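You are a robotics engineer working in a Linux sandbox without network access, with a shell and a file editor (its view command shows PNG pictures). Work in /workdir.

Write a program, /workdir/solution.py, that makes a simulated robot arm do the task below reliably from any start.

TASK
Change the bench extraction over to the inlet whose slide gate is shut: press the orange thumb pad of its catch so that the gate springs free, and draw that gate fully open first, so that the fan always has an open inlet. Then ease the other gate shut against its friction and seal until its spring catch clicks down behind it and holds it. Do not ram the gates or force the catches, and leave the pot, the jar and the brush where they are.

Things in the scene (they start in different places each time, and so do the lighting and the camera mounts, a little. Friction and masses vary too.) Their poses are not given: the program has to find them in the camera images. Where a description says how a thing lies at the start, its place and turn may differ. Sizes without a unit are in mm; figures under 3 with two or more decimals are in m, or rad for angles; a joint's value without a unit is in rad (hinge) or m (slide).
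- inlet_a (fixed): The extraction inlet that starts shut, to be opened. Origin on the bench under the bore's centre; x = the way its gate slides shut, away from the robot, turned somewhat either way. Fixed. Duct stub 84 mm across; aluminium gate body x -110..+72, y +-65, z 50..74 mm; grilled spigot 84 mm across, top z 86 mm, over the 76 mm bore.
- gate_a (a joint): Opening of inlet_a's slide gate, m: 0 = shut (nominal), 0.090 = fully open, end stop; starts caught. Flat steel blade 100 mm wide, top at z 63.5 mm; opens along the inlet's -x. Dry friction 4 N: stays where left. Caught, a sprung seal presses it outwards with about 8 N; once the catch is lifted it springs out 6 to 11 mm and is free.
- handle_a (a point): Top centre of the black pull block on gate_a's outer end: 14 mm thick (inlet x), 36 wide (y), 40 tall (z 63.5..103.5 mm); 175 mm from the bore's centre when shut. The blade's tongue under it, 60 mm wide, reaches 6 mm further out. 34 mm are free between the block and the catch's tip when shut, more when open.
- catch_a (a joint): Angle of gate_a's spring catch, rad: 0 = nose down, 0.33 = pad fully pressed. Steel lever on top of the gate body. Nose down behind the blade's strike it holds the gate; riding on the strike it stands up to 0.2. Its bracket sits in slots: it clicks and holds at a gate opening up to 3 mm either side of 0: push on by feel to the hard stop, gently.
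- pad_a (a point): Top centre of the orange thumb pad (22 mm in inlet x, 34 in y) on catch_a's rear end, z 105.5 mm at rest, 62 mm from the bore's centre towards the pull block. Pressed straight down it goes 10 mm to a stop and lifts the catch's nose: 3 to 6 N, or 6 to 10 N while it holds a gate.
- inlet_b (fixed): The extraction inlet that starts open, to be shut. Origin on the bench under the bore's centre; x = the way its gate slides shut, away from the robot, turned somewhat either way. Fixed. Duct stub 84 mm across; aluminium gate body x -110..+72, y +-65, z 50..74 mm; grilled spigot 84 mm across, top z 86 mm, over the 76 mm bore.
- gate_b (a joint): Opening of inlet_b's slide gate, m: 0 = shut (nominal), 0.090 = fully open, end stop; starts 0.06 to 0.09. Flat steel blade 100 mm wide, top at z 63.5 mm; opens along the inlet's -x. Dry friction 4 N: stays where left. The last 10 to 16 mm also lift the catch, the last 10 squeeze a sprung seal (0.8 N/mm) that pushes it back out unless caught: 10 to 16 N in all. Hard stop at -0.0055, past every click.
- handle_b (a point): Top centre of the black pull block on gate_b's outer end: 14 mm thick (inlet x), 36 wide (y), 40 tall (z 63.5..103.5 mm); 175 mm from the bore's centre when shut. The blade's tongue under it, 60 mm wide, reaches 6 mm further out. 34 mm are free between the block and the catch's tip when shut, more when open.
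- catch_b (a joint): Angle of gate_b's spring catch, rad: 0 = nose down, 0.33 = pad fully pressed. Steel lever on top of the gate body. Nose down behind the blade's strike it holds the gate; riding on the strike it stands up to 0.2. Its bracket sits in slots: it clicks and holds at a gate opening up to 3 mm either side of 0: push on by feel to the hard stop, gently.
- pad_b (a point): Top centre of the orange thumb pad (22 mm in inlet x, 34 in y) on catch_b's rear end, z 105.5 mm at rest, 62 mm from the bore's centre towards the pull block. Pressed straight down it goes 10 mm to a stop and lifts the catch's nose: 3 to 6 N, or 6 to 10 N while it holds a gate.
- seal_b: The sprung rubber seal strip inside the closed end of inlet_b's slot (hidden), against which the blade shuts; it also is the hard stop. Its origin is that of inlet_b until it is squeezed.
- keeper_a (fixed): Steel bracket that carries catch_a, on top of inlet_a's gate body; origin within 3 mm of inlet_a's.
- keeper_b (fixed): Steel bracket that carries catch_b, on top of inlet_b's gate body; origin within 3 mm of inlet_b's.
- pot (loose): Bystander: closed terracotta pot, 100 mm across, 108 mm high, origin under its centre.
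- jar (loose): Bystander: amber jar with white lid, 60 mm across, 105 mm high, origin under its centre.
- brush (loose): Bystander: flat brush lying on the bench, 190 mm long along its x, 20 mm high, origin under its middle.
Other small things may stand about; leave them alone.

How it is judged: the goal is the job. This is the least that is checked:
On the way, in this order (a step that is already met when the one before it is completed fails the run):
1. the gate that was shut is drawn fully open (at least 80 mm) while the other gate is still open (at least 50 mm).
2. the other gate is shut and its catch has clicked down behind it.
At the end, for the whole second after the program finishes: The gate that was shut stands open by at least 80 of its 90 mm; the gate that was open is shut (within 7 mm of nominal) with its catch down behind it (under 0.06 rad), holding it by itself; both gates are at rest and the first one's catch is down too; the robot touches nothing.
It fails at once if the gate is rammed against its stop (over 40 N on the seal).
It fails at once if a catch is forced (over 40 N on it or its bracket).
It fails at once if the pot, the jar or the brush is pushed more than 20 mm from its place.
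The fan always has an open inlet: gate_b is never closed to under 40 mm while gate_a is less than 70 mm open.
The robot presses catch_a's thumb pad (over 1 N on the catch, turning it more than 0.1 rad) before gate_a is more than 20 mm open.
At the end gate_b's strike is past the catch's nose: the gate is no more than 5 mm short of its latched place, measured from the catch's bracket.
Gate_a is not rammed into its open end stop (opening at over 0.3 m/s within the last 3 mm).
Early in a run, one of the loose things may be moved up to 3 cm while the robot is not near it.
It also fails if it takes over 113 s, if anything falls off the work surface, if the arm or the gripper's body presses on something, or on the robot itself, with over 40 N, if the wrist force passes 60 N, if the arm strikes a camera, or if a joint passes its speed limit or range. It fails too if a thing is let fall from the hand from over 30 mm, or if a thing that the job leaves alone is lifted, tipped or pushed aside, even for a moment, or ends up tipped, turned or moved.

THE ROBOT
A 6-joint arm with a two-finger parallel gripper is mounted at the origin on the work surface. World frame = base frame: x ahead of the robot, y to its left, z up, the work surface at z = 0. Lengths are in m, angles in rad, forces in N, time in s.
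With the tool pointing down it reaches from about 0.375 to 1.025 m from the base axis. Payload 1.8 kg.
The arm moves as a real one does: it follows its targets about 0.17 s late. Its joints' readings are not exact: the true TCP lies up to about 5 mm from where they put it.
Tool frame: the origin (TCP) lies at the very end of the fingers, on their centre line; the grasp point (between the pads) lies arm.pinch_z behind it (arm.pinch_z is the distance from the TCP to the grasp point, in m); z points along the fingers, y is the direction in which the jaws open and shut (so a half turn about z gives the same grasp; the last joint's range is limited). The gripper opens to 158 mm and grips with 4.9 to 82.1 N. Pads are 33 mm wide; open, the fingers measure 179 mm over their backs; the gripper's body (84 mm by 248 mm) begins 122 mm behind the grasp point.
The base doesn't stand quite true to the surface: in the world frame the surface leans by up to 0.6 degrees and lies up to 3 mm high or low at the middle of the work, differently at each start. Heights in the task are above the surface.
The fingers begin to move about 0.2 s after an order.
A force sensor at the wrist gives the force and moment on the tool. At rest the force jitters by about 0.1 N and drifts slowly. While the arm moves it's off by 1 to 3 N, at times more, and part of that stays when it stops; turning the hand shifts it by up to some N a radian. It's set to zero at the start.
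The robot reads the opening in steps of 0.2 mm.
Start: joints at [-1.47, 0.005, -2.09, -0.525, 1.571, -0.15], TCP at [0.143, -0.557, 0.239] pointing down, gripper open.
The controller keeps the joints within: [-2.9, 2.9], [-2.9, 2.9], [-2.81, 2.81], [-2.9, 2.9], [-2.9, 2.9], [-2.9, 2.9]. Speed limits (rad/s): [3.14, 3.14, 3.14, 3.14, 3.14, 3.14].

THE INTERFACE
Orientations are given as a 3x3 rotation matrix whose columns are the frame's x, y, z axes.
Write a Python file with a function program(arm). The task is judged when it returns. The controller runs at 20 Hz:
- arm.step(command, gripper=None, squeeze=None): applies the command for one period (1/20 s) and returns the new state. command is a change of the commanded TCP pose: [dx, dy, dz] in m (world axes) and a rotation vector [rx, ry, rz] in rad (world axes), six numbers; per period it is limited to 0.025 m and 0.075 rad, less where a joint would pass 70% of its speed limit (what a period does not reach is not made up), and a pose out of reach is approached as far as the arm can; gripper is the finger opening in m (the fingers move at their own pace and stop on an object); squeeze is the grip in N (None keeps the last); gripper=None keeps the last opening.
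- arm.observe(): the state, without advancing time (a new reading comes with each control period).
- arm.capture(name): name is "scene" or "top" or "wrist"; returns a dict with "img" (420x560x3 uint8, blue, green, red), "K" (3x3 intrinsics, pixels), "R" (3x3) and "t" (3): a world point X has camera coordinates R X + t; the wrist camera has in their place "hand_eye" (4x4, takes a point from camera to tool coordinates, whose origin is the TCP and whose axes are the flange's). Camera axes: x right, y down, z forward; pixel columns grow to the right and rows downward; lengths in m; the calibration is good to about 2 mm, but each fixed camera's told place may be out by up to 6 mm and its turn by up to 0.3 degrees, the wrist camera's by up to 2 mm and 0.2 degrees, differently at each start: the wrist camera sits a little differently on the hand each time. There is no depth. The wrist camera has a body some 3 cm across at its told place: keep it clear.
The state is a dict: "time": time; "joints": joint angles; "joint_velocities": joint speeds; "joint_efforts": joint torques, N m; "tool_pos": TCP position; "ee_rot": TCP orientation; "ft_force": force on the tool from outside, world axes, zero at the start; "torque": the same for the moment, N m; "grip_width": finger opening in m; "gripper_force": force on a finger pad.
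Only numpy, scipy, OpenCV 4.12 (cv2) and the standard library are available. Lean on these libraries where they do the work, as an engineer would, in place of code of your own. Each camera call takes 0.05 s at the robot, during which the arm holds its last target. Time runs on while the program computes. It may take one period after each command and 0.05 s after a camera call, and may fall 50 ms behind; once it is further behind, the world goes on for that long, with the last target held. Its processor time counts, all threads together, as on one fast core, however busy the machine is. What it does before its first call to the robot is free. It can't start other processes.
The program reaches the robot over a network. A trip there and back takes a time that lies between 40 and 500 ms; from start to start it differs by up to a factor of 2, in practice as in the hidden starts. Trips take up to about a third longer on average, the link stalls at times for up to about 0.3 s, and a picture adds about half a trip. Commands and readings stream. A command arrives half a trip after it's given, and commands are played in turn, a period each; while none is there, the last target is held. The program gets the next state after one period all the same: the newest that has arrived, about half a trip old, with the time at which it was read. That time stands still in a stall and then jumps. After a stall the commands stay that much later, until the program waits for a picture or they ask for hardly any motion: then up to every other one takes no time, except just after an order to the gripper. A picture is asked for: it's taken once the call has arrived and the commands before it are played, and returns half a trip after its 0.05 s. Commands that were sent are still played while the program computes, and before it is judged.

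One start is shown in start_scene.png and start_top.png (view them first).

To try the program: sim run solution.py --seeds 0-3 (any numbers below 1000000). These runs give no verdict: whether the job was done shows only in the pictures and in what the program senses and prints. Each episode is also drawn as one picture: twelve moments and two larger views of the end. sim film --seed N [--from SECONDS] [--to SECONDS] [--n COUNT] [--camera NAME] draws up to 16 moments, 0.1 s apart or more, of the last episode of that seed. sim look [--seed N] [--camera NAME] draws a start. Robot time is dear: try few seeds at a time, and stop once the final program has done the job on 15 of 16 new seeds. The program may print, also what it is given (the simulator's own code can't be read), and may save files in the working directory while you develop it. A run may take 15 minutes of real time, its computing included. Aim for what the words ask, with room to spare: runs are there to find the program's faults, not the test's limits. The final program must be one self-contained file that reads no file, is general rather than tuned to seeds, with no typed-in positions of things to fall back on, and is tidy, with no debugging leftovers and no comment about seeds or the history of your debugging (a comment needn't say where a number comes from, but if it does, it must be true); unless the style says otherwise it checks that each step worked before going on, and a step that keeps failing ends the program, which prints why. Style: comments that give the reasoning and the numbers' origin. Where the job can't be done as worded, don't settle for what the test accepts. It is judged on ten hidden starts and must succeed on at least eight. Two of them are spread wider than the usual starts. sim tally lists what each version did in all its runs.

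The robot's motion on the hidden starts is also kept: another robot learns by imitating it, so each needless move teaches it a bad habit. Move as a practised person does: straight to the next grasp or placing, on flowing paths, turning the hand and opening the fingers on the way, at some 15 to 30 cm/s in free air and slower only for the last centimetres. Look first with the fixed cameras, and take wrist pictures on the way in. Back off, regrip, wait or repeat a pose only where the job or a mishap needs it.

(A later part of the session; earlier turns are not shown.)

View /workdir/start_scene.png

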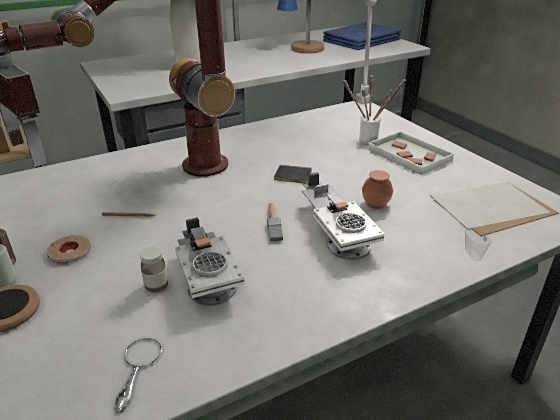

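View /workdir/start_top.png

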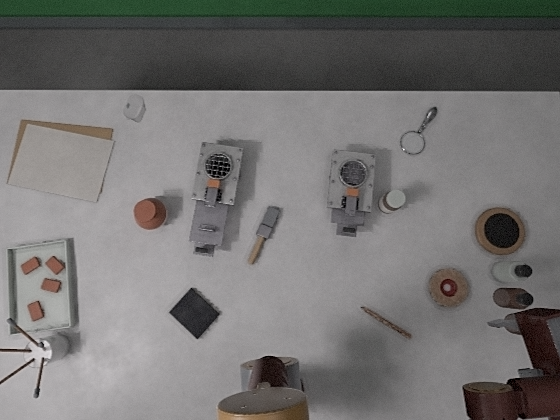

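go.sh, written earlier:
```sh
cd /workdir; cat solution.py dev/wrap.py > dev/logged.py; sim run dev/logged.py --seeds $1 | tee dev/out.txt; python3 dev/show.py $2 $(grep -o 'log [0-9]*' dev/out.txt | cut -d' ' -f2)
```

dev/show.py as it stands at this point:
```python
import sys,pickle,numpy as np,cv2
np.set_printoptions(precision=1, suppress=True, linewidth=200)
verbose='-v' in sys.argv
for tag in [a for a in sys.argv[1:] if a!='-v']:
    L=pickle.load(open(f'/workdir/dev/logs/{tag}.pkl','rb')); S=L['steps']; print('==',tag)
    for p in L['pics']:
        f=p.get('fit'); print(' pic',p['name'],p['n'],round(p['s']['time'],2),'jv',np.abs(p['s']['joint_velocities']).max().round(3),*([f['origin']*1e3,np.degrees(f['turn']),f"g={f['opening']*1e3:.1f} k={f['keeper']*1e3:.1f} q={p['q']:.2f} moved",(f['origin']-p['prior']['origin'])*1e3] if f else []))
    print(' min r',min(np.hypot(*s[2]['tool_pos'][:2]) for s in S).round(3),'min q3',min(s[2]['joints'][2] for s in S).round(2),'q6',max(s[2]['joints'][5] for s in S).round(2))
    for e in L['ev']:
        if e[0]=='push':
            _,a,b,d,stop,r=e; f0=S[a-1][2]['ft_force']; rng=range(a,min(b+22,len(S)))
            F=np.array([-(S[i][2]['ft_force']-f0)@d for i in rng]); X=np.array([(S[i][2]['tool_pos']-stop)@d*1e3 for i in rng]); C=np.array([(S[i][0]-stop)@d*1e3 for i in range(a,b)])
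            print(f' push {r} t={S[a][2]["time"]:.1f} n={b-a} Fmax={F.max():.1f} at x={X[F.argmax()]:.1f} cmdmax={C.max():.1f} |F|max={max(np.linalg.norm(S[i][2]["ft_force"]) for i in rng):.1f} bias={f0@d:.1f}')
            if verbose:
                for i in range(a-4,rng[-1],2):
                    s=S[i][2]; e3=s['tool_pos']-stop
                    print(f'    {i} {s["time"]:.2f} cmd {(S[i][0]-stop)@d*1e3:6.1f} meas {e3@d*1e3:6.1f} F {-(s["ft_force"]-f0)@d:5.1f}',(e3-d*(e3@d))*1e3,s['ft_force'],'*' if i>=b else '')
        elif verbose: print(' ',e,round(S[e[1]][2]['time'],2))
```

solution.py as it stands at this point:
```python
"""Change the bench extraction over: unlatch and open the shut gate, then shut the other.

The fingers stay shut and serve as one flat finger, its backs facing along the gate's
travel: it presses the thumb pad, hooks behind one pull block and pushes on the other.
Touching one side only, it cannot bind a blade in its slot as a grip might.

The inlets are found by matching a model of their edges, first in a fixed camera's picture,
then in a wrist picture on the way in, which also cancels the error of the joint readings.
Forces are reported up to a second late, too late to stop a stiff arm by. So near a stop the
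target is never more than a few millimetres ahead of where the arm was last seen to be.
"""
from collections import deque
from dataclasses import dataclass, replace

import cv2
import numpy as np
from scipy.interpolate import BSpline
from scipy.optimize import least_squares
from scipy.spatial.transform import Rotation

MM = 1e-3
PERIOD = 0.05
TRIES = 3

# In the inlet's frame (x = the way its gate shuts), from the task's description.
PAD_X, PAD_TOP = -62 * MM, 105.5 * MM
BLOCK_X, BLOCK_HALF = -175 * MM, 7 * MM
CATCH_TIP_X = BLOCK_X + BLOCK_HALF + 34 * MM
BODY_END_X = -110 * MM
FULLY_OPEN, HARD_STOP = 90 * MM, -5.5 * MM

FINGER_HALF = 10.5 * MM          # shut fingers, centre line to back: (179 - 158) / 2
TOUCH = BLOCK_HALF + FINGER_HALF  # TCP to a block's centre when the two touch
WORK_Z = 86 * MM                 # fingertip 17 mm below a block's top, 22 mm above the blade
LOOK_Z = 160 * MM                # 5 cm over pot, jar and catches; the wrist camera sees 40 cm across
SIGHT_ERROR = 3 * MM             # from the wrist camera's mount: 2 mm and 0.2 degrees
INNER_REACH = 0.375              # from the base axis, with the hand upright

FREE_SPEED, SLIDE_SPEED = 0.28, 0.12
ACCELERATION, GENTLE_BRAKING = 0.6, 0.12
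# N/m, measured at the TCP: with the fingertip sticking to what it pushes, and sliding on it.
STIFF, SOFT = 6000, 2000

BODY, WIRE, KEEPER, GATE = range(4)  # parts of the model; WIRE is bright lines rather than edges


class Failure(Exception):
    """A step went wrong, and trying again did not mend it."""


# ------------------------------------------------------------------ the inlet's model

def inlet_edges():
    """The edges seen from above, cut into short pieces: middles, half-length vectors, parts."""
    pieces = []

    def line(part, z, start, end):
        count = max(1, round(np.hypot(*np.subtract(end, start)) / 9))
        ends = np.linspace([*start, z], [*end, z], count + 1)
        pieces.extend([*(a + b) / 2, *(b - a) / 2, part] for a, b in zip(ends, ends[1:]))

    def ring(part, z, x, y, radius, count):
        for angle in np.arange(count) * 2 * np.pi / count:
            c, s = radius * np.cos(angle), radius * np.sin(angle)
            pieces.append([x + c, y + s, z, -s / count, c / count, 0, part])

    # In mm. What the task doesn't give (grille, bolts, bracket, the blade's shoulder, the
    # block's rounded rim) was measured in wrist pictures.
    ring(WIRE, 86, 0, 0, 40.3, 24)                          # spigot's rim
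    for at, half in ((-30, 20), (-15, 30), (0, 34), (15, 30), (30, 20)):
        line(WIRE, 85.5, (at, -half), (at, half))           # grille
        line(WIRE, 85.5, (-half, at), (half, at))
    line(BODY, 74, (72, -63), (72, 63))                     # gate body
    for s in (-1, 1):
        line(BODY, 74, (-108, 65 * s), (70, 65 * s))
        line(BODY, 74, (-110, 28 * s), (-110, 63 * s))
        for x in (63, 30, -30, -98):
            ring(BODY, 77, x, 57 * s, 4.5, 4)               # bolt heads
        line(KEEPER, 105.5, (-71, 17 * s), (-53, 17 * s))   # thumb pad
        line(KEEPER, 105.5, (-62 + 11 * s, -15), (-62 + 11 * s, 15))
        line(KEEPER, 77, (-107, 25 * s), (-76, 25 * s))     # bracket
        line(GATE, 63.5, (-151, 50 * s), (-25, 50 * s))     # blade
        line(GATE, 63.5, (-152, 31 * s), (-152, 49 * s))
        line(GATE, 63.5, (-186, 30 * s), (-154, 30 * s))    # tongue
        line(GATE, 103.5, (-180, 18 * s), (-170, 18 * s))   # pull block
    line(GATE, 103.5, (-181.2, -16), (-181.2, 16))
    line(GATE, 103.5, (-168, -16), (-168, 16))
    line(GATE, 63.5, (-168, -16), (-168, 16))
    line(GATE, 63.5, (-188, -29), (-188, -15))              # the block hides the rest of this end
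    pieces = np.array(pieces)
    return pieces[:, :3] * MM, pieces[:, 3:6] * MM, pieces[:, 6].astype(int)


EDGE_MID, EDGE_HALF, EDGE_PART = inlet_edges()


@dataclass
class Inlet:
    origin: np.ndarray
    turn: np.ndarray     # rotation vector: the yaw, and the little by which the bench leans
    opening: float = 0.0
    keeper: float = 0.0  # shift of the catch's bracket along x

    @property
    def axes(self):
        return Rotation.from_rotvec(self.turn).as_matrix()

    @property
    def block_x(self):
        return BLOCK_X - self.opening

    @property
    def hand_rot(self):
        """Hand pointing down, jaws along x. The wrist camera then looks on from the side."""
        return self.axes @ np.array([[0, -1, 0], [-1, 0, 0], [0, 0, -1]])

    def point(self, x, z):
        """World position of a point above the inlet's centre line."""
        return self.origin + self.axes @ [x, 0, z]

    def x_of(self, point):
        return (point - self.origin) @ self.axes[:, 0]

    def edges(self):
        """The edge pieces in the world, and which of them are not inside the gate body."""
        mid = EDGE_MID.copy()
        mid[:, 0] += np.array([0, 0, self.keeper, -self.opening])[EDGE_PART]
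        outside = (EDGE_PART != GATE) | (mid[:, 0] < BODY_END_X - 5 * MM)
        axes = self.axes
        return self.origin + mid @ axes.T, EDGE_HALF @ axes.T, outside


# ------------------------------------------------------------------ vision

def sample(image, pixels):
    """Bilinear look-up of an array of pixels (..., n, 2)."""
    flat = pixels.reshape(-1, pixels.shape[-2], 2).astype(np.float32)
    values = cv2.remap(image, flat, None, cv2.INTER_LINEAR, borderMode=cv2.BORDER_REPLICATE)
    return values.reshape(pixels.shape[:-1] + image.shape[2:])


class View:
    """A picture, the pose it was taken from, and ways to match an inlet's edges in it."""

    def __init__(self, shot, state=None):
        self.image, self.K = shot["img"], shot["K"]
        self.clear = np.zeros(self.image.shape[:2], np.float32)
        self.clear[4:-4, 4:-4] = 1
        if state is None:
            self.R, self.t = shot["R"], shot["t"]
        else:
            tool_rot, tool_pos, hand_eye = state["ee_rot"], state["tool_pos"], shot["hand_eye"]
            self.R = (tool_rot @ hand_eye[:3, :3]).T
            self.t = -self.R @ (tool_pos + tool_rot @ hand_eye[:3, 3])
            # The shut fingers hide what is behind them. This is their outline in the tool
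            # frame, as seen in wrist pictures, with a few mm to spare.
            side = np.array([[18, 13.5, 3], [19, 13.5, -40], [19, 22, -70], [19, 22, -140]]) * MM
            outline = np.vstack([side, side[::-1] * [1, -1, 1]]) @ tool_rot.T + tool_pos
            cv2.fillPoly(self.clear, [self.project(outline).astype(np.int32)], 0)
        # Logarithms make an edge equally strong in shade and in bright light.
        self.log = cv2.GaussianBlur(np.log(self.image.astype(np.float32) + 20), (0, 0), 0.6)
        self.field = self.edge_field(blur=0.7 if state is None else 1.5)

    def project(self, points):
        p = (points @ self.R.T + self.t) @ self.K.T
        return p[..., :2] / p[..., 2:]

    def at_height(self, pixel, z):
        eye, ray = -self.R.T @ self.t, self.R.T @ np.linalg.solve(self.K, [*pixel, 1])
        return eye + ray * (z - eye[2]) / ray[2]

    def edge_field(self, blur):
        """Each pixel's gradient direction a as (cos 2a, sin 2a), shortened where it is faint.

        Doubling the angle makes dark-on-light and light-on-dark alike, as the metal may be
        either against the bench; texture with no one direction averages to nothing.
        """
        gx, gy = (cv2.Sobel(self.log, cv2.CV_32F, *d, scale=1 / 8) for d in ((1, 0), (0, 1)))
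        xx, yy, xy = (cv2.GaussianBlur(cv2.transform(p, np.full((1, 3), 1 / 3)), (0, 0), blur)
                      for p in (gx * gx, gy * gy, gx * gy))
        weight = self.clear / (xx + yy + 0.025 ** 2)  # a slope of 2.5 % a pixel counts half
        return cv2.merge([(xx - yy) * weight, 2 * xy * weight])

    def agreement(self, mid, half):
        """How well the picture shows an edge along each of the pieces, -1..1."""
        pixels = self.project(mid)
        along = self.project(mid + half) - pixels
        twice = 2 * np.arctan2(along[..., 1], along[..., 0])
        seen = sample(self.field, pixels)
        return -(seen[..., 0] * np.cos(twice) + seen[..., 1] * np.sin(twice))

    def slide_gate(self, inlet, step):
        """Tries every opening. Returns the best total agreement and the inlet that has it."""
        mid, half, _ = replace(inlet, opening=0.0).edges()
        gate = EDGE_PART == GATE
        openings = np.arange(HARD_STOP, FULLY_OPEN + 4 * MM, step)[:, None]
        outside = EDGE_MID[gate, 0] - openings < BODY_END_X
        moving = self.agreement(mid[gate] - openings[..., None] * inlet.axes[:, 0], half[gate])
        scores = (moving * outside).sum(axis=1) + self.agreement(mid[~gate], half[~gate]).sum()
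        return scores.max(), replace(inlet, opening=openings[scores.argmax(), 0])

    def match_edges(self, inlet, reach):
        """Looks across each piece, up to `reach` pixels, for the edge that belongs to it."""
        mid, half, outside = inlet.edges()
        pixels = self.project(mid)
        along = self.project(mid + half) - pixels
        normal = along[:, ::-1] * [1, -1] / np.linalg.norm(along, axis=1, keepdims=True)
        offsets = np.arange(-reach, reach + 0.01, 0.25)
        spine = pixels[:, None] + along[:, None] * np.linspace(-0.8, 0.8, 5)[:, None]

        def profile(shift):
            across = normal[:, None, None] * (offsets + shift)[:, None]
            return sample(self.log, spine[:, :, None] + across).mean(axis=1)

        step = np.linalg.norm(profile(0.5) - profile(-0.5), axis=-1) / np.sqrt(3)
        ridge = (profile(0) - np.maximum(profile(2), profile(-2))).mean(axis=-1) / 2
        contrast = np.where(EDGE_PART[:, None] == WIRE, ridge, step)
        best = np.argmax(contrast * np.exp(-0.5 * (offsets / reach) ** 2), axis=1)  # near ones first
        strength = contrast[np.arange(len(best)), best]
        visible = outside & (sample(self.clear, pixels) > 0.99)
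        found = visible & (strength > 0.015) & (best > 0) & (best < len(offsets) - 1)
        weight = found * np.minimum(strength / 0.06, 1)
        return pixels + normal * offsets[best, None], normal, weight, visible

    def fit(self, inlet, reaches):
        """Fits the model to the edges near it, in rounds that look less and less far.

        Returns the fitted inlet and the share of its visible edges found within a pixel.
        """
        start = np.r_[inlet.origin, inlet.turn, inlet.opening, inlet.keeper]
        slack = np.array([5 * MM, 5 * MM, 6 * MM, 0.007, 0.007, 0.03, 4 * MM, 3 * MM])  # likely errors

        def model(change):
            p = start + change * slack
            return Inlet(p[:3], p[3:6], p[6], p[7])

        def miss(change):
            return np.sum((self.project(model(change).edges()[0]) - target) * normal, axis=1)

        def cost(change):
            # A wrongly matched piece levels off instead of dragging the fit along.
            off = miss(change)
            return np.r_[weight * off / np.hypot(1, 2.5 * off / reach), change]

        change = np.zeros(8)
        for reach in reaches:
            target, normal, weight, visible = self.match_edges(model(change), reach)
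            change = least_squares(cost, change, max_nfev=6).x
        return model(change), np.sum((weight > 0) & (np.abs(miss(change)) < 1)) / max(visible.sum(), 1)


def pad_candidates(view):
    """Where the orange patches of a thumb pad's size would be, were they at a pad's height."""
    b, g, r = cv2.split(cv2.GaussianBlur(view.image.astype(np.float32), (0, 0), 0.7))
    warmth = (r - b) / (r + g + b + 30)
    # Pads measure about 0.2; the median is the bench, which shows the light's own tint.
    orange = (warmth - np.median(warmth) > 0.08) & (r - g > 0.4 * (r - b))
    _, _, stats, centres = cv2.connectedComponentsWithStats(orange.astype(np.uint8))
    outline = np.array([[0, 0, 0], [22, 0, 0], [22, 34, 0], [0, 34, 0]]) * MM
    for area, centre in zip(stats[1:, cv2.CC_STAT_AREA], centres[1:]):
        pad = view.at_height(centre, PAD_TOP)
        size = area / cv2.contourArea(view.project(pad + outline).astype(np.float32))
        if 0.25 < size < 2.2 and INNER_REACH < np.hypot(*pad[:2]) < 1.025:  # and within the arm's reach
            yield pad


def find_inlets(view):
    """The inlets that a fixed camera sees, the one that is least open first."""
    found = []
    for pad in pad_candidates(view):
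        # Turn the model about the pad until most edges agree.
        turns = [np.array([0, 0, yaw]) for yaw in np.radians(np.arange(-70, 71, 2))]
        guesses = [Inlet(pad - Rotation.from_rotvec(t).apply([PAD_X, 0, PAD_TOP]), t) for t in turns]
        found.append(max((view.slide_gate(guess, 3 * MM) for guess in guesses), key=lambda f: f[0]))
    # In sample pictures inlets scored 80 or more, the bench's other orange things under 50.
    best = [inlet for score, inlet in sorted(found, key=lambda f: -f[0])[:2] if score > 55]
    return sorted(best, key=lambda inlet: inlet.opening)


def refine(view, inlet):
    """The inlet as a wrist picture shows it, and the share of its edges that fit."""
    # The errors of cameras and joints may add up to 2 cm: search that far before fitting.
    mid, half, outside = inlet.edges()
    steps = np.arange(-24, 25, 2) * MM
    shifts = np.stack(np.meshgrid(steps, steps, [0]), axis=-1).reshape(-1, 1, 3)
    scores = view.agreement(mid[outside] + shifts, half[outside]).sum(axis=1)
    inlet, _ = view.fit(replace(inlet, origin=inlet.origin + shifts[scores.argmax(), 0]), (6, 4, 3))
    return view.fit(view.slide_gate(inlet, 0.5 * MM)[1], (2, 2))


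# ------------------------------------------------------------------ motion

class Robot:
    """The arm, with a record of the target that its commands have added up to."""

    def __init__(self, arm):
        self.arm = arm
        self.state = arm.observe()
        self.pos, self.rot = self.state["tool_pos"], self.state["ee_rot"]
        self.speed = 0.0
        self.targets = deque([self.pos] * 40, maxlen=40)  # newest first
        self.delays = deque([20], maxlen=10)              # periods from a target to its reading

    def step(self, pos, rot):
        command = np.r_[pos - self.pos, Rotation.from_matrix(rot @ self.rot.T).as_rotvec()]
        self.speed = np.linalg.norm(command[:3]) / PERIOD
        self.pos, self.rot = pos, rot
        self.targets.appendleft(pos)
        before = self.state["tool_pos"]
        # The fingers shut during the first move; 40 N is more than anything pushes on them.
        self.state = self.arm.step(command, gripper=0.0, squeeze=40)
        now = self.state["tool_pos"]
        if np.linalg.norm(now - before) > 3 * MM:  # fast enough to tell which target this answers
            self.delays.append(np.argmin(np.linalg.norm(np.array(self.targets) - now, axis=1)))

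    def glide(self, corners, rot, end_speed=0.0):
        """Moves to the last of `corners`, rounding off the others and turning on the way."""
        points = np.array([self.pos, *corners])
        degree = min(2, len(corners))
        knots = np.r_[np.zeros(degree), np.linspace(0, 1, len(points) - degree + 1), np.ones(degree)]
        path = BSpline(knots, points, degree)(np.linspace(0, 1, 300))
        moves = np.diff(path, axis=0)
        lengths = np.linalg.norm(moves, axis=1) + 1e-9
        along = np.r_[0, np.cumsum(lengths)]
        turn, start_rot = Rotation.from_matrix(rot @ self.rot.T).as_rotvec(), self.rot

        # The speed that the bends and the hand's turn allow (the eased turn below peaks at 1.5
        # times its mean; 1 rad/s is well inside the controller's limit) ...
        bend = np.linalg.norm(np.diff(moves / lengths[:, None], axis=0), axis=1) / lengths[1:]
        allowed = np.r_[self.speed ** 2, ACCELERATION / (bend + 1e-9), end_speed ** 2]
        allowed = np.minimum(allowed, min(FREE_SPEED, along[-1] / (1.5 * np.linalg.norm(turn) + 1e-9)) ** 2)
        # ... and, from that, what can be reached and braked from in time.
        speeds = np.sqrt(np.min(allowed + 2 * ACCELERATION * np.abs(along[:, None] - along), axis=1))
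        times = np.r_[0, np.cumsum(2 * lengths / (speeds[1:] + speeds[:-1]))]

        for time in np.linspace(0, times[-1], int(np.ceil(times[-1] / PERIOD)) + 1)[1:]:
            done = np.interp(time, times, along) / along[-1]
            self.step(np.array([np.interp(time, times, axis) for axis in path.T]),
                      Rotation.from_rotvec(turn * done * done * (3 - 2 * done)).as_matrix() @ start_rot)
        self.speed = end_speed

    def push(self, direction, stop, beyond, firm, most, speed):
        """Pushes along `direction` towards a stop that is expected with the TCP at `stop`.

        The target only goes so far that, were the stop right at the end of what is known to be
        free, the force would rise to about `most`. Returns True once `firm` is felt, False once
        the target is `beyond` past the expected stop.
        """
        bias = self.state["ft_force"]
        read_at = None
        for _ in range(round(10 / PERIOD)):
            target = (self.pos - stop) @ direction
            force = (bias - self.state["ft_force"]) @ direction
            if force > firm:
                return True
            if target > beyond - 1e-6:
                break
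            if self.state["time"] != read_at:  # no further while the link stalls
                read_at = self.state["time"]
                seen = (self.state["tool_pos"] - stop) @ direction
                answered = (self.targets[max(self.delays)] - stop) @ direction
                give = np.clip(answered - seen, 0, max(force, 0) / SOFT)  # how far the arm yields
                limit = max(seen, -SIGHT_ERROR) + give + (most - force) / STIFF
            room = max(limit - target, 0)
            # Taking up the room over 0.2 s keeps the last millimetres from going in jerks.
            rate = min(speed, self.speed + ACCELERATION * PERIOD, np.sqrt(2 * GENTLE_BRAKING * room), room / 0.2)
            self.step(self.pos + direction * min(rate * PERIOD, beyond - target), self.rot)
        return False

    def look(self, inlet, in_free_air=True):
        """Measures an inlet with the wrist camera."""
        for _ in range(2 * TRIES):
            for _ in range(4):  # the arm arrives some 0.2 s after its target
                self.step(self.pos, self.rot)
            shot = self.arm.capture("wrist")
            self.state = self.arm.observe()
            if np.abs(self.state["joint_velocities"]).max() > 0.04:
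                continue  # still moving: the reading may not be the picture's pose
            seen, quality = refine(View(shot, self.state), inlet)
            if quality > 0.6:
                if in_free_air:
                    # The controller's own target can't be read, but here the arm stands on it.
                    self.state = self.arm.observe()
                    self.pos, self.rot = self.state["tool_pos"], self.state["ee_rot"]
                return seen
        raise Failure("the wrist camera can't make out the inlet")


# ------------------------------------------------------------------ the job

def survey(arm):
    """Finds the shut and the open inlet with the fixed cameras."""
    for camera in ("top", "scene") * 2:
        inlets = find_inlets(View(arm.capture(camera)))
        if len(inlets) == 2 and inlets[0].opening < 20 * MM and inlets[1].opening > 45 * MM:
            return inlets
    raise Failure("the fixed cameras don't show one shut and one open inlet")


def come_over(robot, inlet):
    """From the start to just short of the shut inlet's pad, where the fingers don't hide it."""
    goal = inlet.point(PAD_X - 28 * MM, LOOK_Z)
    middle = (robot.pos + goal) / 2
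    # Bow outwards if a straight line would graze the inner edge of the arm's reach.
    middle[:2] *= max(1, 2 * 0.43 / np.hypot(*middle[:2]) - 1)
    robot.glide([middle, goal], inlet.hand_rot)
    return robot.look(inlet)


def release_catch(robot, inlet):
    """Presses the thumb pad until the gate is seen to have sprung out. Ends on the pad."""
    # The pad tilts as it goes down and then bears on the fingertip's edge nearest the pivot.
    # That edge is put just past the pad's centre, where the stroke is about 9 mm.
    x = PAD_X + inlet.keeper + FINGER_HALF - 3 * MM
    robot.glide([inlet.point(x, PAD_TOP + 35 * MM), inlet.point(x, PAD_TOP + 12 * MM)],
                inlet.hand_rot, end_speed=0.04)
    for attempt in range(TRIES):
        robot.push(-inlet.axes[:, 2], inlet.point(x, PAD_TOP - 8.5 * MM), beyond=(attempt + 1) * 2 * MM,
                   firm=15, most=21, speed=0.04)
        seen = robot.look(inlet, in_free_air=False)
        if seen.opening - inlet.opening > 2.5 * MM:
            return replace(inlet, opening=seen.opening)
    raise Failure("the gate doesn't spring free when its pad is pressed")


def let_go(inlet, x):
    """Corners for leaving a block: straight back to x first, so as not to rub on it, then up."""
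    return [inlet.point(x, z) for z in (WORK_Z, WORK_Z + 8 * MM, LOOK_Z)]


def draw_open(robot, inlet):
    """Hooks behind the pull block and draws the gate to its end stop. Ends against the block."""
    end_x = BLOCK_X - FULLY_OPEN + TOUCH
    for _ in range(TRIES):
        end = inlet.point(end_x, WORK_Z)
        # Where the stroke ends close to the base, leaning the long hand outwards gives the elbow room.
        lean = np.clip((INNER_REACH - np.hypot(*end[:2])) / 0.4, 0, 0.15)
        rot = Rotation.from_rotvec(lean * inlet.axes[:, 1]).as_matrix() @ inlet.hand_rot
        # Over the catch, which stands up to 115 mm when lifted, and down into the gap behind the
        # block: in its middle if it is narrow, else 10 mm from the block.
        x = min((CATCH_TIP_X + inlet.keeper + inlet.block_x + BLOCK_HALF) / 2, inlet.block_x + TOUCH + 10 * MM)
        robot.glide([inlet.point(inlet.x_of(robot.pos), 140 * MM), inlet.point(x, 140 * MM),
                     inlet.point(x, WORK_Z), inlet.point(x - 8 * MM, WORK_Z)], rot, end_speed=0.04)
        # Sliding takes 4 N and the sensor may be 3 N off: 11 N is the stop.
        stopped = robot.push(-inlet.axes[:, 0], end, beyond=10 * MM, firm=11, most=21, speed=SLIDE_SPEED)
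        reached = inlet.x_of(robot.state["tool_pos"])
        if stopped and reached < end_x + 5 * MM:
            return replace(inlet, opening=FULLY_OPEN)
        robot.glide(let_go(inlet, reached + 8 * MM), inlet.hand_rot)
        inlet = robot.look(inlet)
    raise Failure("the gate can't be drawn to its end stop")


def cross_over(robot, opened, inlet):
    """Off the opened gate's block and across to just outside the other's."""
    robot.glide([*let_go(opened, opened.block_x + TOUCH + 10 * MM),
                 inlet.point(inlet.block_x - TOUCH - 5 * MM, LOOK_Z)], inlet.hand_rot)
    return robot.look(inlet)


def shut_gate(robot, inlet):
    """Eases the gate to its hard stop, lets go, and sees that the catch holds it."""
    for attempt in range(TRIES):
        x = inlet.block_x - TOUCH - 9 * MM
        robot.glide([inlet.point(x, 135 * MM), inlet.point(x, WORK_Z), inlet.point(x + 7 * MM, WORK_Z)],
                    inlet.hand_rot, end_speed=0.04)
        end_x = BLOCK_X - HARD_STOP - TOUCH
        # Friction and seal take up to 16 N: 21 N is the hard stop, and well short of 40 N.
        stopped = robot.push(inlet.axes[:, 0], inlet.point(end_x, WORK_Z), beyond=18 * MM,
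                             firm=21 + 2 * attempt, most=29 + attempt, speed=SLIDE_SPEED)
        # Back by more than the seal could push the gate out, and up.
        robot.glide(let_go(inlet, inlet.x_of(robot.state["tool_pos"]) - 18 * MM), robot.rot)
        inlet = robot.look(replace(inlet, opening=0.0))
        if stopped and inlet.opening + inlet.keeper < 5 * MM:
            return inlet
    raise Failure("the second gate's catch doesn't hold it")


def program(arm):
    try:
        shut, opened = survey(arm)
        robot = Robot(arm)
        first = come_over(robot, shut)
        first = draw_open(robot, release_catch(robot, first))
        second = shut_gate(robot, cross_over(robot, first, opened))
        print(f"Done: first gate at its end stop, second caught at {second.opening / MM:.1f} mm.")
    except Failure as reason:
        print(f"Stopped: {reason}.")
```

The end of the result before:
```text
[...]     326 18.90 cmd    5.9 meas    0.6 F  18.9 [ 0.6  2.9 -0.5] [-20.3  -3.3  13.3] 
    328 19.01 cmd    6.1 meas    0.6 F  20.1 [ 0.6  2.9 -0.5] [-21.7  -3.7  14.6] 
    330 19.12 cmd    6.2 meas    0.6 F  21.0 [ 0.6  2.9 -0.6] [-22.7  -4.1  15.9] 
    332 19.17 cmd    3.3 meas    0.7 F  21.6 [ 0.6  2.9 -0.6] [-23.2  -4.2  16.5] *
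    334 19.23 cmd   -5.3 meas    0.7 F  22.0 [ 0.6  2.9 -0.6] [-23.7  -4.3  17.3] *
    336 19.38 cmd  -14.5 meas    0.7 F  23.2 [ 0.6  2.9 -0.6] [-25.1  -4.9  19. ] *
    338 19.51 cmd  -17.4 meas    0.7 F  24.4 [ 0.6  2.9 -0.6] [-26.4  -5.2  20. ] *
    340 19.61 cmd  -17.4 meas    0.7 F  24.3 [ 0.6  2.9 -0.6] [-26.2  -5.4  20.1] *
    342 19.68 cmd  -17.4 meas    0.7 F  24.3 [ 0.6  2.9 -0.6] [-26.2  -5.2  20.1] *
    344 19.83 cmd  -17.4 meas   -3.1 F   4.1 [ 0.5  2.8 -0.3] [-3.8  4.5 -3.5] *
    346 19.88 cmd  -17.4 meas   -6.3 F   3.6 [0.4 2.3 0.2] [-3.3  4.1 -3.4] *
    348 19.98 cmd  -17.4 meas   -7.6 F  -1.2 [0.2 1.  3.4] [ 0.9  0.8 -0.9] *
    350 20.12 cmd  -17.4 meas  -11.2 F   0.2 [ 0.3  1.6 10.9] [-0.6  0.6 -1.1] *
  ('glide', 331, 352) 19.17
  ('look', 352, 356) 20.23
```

```bash
cd /workdir; python3 - <<'E'
s=open('solution.py').read()
def rep(a,b):
    global s
    assert s.count(a)==1,(a,s.count(a)); s=s.replace(a,b)
rep("over 0.2 s keeps","over 0.3 s keeps"); rep("room / 0.2)","room / 0.3)")
rep("inlet.block_x - TOUCH - 5 * MM, LOOK_Z","inlet.block_x - TOUCH - 10 * MM, LOOK_Z")
rep("x = inlet.block_x - TOUCH - 9 * MM","x = inlet.block_x - TOUCH - 10 * MM"); rep("x + 7 * MM, WORK_Z","x + 8 * MM, WORK_Z")
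open('solution.py','w').write(s)
E
bash dev/go.sh 17,21,27,30 || true
```

```text
seed 17: ran (24.27 s, 0.49 s of it while the program computed)
  peaks (forces smoothed over 0.04 s; joint_speed as a share of its limit): {'wrist_N': 33.11, 'joint_speed': 0.25}
  printed:
    Done: first gate at its end stop, second caught at 3.2 mm.
    log 68996
seed 21: ran (24.67 s, 0.47 s of it while the program computed)
  peaks (forces smoothed over 0.04 s; joint_speed as a share of its limit): {'wrist_N': 37.41, 'joint_speed': 0.23}
  printed:
    Done: first gate at its end stop, second caught at -1.9 mm.
    log 18708
seed 27: ran (21.2 s, 0.46 s of it while the program computed)
  peaks (forces smoothed over 0.04 s; joint_speed as a share of its limit): {'wrist_N': 32.94, 'joint_speed': 0.37}
  printed:
    Done: first gate at its end stop, second caught at -0.7 mm.
    log 24353
seed 30: ran (22.05 s, 0.59 s of it while the program computed)
  peaks (forces smoothed over 0.04 s; joint_speed as a share of its limit): {'wrist_N': 38.32, 'joint_speed': 0.25}
  printed:
    Done: first gate at its end stop, second caught at -1.3 mm.
    log 39338
seed 17 drawn, picture: /workdir/pics/film_9_17.png
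seed 21 drawn, picture: /workdir/pics/film_9_21.png
seed 27 drawn, picture: /workdir/pics/film_9_27.png
seed 30 drawn, picture: /workdir/pics/film_9_30.png
4 run
== 68996
 pic top 0 0.46 jv 0.003
 pic wrist 72 5.08 jv 0.004 [726.4 100.4  -2.6] [ 0.3 -0.5 -1.6] g=3.8 k=-0.5 q=0.94 moved [ 7.5 -3.3 -2.6]
 pic wrist 126 8.68 jv 0.002 [724.6 100.2  -1.7] [ 0.8 -0.2 -1.5] g=8.4 k=-0.4 q=0.86 moved [-1.7 -0.2  0.9]
 pic wrist 262 16.33 jv 0.005 [ 690.6 -138.7   -5.8] [0.7 0.1 7.6] g=61.6 k=-2.2 q=0.84 moved [ 7.5 -5.3 -5.8]
 pic wrist 371 22.67 jv 0.004 [ 690.6 -137.4   -4.3] [1.1 0.4 7.7] g=3.2 k=-2.4 q=0.93 moved [-0.   1.3  1.5]
 min r 0.447 min q3 -2.5 q6 1.64
 push False t=5.9 n=37 Fmax=6.6 at x=-2.3 cmdmax=2.0 |F|max=10.4 bias=-0.2
 push True t=10.1 n=64 Fmax=22.5 at x=1.3 cmdmax=3.7 |F|max=33.3 bias=-1.3
 push True t=17.2 n=69 Fmax=24.8 at x=0.4 cmdmax=4.5 |F|max=31.9 bias=-0.0
== 18708
 pic top 0 0.53 jv 0.004
 pic wrist 80 5.63 jv 0.003 [656.1 268.4  -6.3] [-0.   1.  15.3] g=2.4 k=1.0 q=0.86 moved [-11.   -6.2  -6.3]
 pic wrist 131 9.12 jv 0.002 [655.4 267.9  -5.4] [ 0.1  1.1 15.4] g=5.9 k=4.0 q=0.89 moved [-0.7 -0.5  0.9]
 pic wrist 265 16.75 jv 0.003 [664.7 -62.6  -5.9] [ -0.2   0.4 -21.9] g=81.9 k=3.1 q=0.93 moved [-13.   -4.5  -5.9]
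 pic wrist 372 23.01 jv 0.007 [665.1 -59.8  -4.6] [ -0.    0.8 -21.8] g=-1.9 k=3.2 q=0.81 moved [0.4 2.8 1.3]
 min r 0.404 min q3 -2.64 q6 1.87
 push False t=6.4 n=35 Fmax=6.5 at x=-1.8 cmdmax=2.0 |F|max=8.8 bias=0.2
 push True t=10.5 n=70 Fmax=17.1 at x=1.0 cmdmax=3.3 |F|max=24.8 bias=-0.8
 push True t=17.6 n=67 Fmax=28.4 at x=-0.5 cmdmax=3.1 |F|max=37.3 bias=0.3
== 24353
 pic top 0 0.4 jv 0.007
 pic wrist 53 3.76 jv 0.011 [ 639.8 -265.5   -5.5] [  0.5   0.4 -33.3] g=1.5 k=-0.2 q=0.88 moved [-6.8  8.8 -5.5]
 pic wrist 102 6.98 jv 0.001 [ 638.6 -265.    -5.1] [  0.9   0.3 -33.3] g=8.1 k=0.6 q=0.88 moved [-1.2  0.5  0.4]
 pic wrist 231 14.19 jv 0.017 [705.8 112.   -4. ] [ 0.  -0.2 -8.3] g=71.6 k=2.4 q=0.90 moved [-11.2   5.3  -4. ]
 pic wrist 326 19.67 jv 0.01 [703.6 112.5  -2.6] [ 0.1  0.4 -8.2] g=-0.7 k=2.0 q=0.94 moved [-2.2  0.5  1.4]
 min r 0.445 min q3 -2.54 q6 1.86
 push False t=4.5 n=33 Fmax=6.8 at x=-2.1 cmdmax=2.0 |F|max=9.2 bias=-0.1
 push True t=8.4 n=57 Fmax=20.4 at x=0.5 cmdmax=3.3 |F|max=30.8 bias=-0.5
 push True t=15.0 n=56 Fmax=26.2 at x=0.5 cmdmax=3.2 |F|max=33.3 bias=0.0
== 39338
 pic top 0 0.33 jv 0.002
 pic wrist 68 4.55 jv 0.008 [647.7 106.   -6. ] [-0.1 -0.2 16.7] g=-0.4 k=-0.7 q=0.87 moved [ 5.9  3.8 -6. ]
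 pic wrist 119 7.72 jv 0.001 [646.2 104.8  -5.1] [-0.1 -0.3 16.7] g=6.2 k=0.8 q=0.85 moved [-1.5 -1.2  0.9]
 pic wrist 260 15.41 jv 0.007 [ 653.1 -281.6   -7.3] [ -0.1  -0.3 -34.3] g=84.5 k=2.9 q=0.85 moved [ 2.7  1.1 -7.3]
 pic wrist 348 20.53 jv 0.005 [ 652.4 -280.1   -5.3] [  0.4  -0.3 -34.4] g=-1.3 k=2.5 q=0.90 moved [-0.7  1.5  2. ]
 min r 0.41 min q3 -2.65 q6 1.69
 push False t=5.3 n=34 Fmax=6.3 at x=-2.0 cmdmax=2.0 |F|max=9.8 bias=-0.2
 push True t=9.2 n=73 Fmax=21.7 at x=2.0 cmdmax=4.4 |F|max=29.6 bias=1.2
 push True t=16.3 n=48 Fmax=27.4 at x=-2.8 cmdmax=1.8 |F|max=38.0 bias=0.3
```

```bash
cd /workdir; python3 dev/show.py 39338 -v | grep -A200 'push True t=16' | head -50; python3 dev/show.py 18708 -v | grep -A34 'push False'; cat > dev/ov.py <<'E'
import sys,pickle; sys.path.insert(0,'/workdir')
from solution import *
rows=[]
for tag in sys.argv[1:]:
    L=pickle.load(open(f'/workdir/dev/logs/{tag}.pkl','rb')); r=[]
    for p in [p for p in L['pics'] if 'fit' in p][:4]:
        v=View(p,p['s']); inl,q=refine(v,Inlet(**p['prior'])); m,h,o=inl.edges(); im=p['img'].copy()
        for a,k in zip(v.project(m),o&(EDGE_PART>=KEEPER)):
            if k: cv2.circle(im,tuple(a.round().astype(int).tolist()),0,(0,255,0),1)
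        r.append(im[110:350,:])
    rows.append(np.vstack(r))
cv2.imwrite('/workdir/dev/z.png',np.hstack(rows))
E
python3 dev/ov.py 68996 18708 39338
```

View /workdir/dev/z.png

```text
 push True t=16.3 n=48 Fmax=27.4 at x=-2.8 cmdmax=1.8 |F|max=38.0 bias=0.3
    271 16.08 cmd  -98.2 meas  -99.5 F   1.1 [-2.  -2.2 79.7] [-0.6  0.5  0.1] 
    273 16.17 cmd  -94.3 meas  -96.6 F  -0.9 [-1.8 -2.  74.9] [ 1.  -0.5  1.9] 
    275 16.28 cmd  -88.5 meas  -96.4 F   0.8 [-1.7 -2.  58.5] [-0.2  0.7  0.9] 
    277 16.40 cmd  -77.5 meas  -96.0 F   0.6 [-1.7 -2.1 37.1] [0.1 0.8 0.1] 
    279 16.48 cmd  -65.5 meas  -96.4 F   1.2 [-1.6 -2.2 22.4] [-0.6  0.7 -1.4] 
    281 16.60 cmd  -53.5 meas  -94.7 F   0.0 [-1.5 -2.1  8.1] [ 0.6  0.4 -1.6] 
    283 16.71 cmd  -42.3 meas  -92.0 F  -0.5 [-1.2 -1.7  2.5] [ 1.3  0.4 -0. ] 
    285 16.79 cmd  -32.3 meas  -91.6 F   6.3 [-1.1 -1.7 -0.9] [-5.   3.4  3.9] 
    287 16.89 cmd  -23.7 meas  -84.2 F   5.5 [-1.  -1.5 -2.1] [-5.1  1.7  1.4] 
    289 16.96 cmd  -16.0 meas  -76.8 F   5.1 [-1.1 -1.6 -2.1] [-5.3  0.6 -0.7] 
    291 17.10 cmd  -10.9 meas  -59.8 F   4.4 [-0.4 -0.6 -1.7] [-5.5 -0.7 -2.1] 
    293 17.21 cmd   -7.2 meas  -47.5 F   4.9 [-0.4 -0.7 -1.7] [-6.3 -1.1 -1. ] 
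    295 17.28 cmd   -4.7 meas  -39.6 F   4.7 [-0.5 -0.7 -1.8] [-6.2 -1.2 -1. ] 
    297 17.40 cmd   -2.9 meas  -28.8 F   5.1 [-0.2 -0.3 -1.7] [-5.5  0.5 -0.7] 
    299 17.49 cmd   -1.7 meas  -21.4 F   3.7 [-0.2 -0.3 -1.7] [-4.4 -0.4 -1.4] 
    301 17.58 cmd   -0.9 meas  -16.3 F  11.3 [-0.2 -0.3 -1.8] [-11.3   3.    7.4] 
    303 17.69 cmd   -0.6 meas  -12.0 F  13.3 [-0.2 -0.3 -1.9] [-13.5   3.4  10.3] 
    305 17.79 cmd   -0.1 meas   -8.6 F  13.7 [-0.2 -0.3 -1.9] [-13.7   3.8  10.2] 
    307 17.90 cmd    0.3 meas   -6.1 F   8.3 [-0.2 -0.3 -1.8] [-9.   1.1  4.2] 
    309 17.98 cmd    0.7 meas   -5.3 F  14.5 [-0.2 -0.3 -1.8] [-14.5   4.1  11.7] 
    311 18.10 cmd    1.1 meas   -4.2 F  15.2 [-0.2 -0.3 -1.9] [-15.2   4.3  12.3] 
    313 18.12 cmd    1.3 meas   -4.1 F  15.4 [-0.2 -0.3 -1.9] [-15.3   4.4  12.4] 
    315 18.30 cmd    1.6 meas   -3.1 F  15.8 [-0.2 -0.3 -1.9] [-15.9   4.3  12.9] 
    317 18.40 cmd    1.6 meas   -2.9 F  18.6 [-0.2 -0.3 -1.9] [-18.4   5.7  15.8] 
    319 18.51 cmd    1.6 meas   -2.9 F  19.9 [-0.2 -0.3 -1.9] [-19.7   6.2  17.6] 
    321 18.59 cmd    1.7 meas   -2.9 F  21.0 [-0.2 -0.3 -1.9] [-20.6   6.7  18.9] 
    323 18.70 cmd    1.0 meas   -2.9 F  22.9 [-0.2 -0.3 -2. ] [-22.2   7.7  20.8] *
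    325 18.80 cmd   -4.6 meas   -2.8 F  25.4 [-0.2 -0.3 -2. ] [-24.6   8.8  23.6] *
    327 18.90 cmd  -14.7 meas   -2.8 F  26.7 [-0.2 -0.4 -2. ] [-25.5   9.6  24.7] *
    329 19.01 cmd  -20.5 meas   -2.8 F  27.1 [-0.2 -0.3 -2. ] [-25.9   9.8  25.4] *
    331 19.11 cmd  -20.9 meas   -2.8 F  27.3 [-0.2 -0.3 -2. ] [-26.1   9.8  25.6] *
    333 19.20 cmd  -20.9 meas   -2.8 F  26.9 [-0.2 -0.3 -2. ] [-25.8   9.6  25.4] *
    335 19.31 cmd  -20.9 meas   -5.5 F   3.8 [-0.  -0.1 -2.2] [-4.3  0.   3.7] *
    337 19.34 cmd  -20.9 meas   -8.2 F   0.0 [ 0.7  1.  -2.1] [ 0.7  0.5 -0.2] *
    339 19.43 cmd  -20.9 meas  -14.3 F   0.6 [-0.  -0.  -0.7] [-1.  -0.9 -0.6] *
    341 19.56 cmd  -20.9 meas  -17.1 F  -0.2 [0.1 0.2 5.2] [ 0.4 -0.2 -0.4] *
    343 19.69 cmd  -20.9 meas  -21.4 F   0.5 [-0.1 -0.  14.2] [ 0.6  1.2 -1.4] *
  ('glide', 323, 344) 18.7
  ('look', 344, 348) 19.7
 push False t=6.4 n=35 Fmax=6.5 at x=-1.8 cmdmax=2.0 |F|max=8.8 bias=0.2
    88 6.12 cmd  -32.6 meas  -74.8 F  -0.0 [-26.8  -8.9   0.5] [ 0.1  0.  -0.2] 
    90 6.27 cmd  -23.2 meas  -74.8 F  -0.1 [-26.8  -8.9   0.5] [-0.1  0.3 -0.2] 
    92 6.37 cmd  -18.5 meas  -74.7 F   0.1 [-26.7  -8.9   0.5] [-0.3  0.1 -0. ] 
    94 6.48 cmd  -14.5 meas  -72.0 F   1.1 [-25.6  -8.4   0.5] [-0.2 -0.1  0.9] 
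    96 6.57 cmd  -10.5 meas  -66.6 F  -0.3 [-22.7  -7.6   0.4] [ 0.5  0.7 -0.5] 
    98 6.67 cmd   -7.1 meas  -60.8 F  -0.9 [-19.6  -7.1   0.3] [-0.1 -0.6 -1. ] 
    100 6.78 cmd   -4.8 meas  -56.2 F   2.0 [-12.1  -2.7   0.2] [-0.5  0.3  1.9] 
    102 6.88 cmd   -3.0 meas  -43.2 F  -0.2 [-6.7 -0.2  0.1] [ 1.5  1.1 -0.4] 
    104 6.98 cmd   -1.9 meas  -29.8 F  -1.8 [-4.5  1.8  0.1] [ 0.5  1.1 -2. ] 
    106 7.08 cmd   -1.1 meas  -22.1 F  -1.6 [-2.6  2.6  0. ] [-0.3  0.  -1.8] 
    108 7.19 cmd   -0.5 meas  -19.1 F   0.3 [ 0.8  2.5 -0. ] [0.8 0.5 0.1] 
    110 7.29 cmd   -0.2 meas  -16.4 F  -0.4 [ 2.7  2.3 -0.1] [ 1.2  0.  -0.6] 
    112 7.39 cmd    0.0 meas  -11.9 F  -0.0 [ 2.1  1.4 -0. ] [ 0.9 -0.3 -0.2] 
    114 7.48 cmd    0.2 meas   -9.7 F   5.4 [ 2.4  1.4 -0. ] [-0.9  0.   5.2] 
    116 7.56 cmd    0.8 meas   -8.3 F   5.8 [ 3.   1.5 -0.1] [1.5 1.2 5.6] 
    118 7.66 cmd    1.3 meas   -6.9 F   5.1 [ 3.6  1.7 -0.1] [3.8 2.2 4.9] 
    120 7.73 cmd    1.6 meas   -6.1 F   5.1 [ 3.9  1.7 -0.1] [5.5 2.9 4.8] 
    122 7.83 cmd    1.8 meas   -4.7 F   4.9 [ 3.6  1.5 -0.1] [6.4 2.8 4.6] 
    124 7.98 cmd    1.9 meas   -3.8 F   5.6 [ 3.6  1.4 -0.1] [5.1 2.7 5.3] 
    126 8.10 cmd    2.0 meas   -3.5 F   6.0 [ 3.7  1.4 -0.1] [4.7 2.5 5.8] 
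    128 8.20 cmd    2.0 meas   -3.1 F   6.3 [ 3.8  1.5 -0.1] [5.  2.6 6.1] *
    130 8.26 cmd    2.0 meas   -2.9 F   6.2 [ 3.9  1.5 -0.1] [5.2 2.5 5.9] *
    132 9.31 cmd   -1.0 meas   -1.8 F   6.3 [ 4.2  1.5 -0.1] [5.2 2.4 6. ] *
    134 9.32 cmd   -9.8 meas   -1.8 F   6.5 [ 4.2  1.5 -0.1] [5.2 2.4 6.2] *
    136 9.43 cmd  -23.1 meas   -1.8 F   6.3 [ 4.2  1.5 -0.1] [5.2 2.5 6. ] *
    138 9.57 cmd  -33.7 meas   -1.8 F   6.2 [ 4.2  1.5 -0.1] [5.3 2.3 6. ] *
    140 9.67 cmd  -40.5 meas   -1.8 F   6.4 [ 4.2  1.6 -0.1] [5.4 2.3 6.2] *
    142 9.78 cmd  -43.0 meas   -1.8 F   6.4 [ 4.2  1.6 -0.1] [5.3 2.3 6.1] *
    144 9.83 cmd  -41.2 meas   -1.8 F   6.3 [ 4.1  1.5 -0.1] [5.1 2.3 6. ] *
    146 9.83 cmd  -35.8 meas   -1.8 F   6.3 [ 4.1  1.5 -0.1] [5.1 2.3 6. ] *
  ('look', 127, 131) 8.15
  ('glide', 131, 157) 9.26
 push True t=10.5 n=70 Fmax=17.1 at x=1.0 cmdmax=3.3 |F|max=24.8 bias=-0.8
    153 10.32 cmd  -92.2 meas -182.5 F  -0.5 [ 0.7  0.3 43.3] [0.3 0.1 1.3]
```

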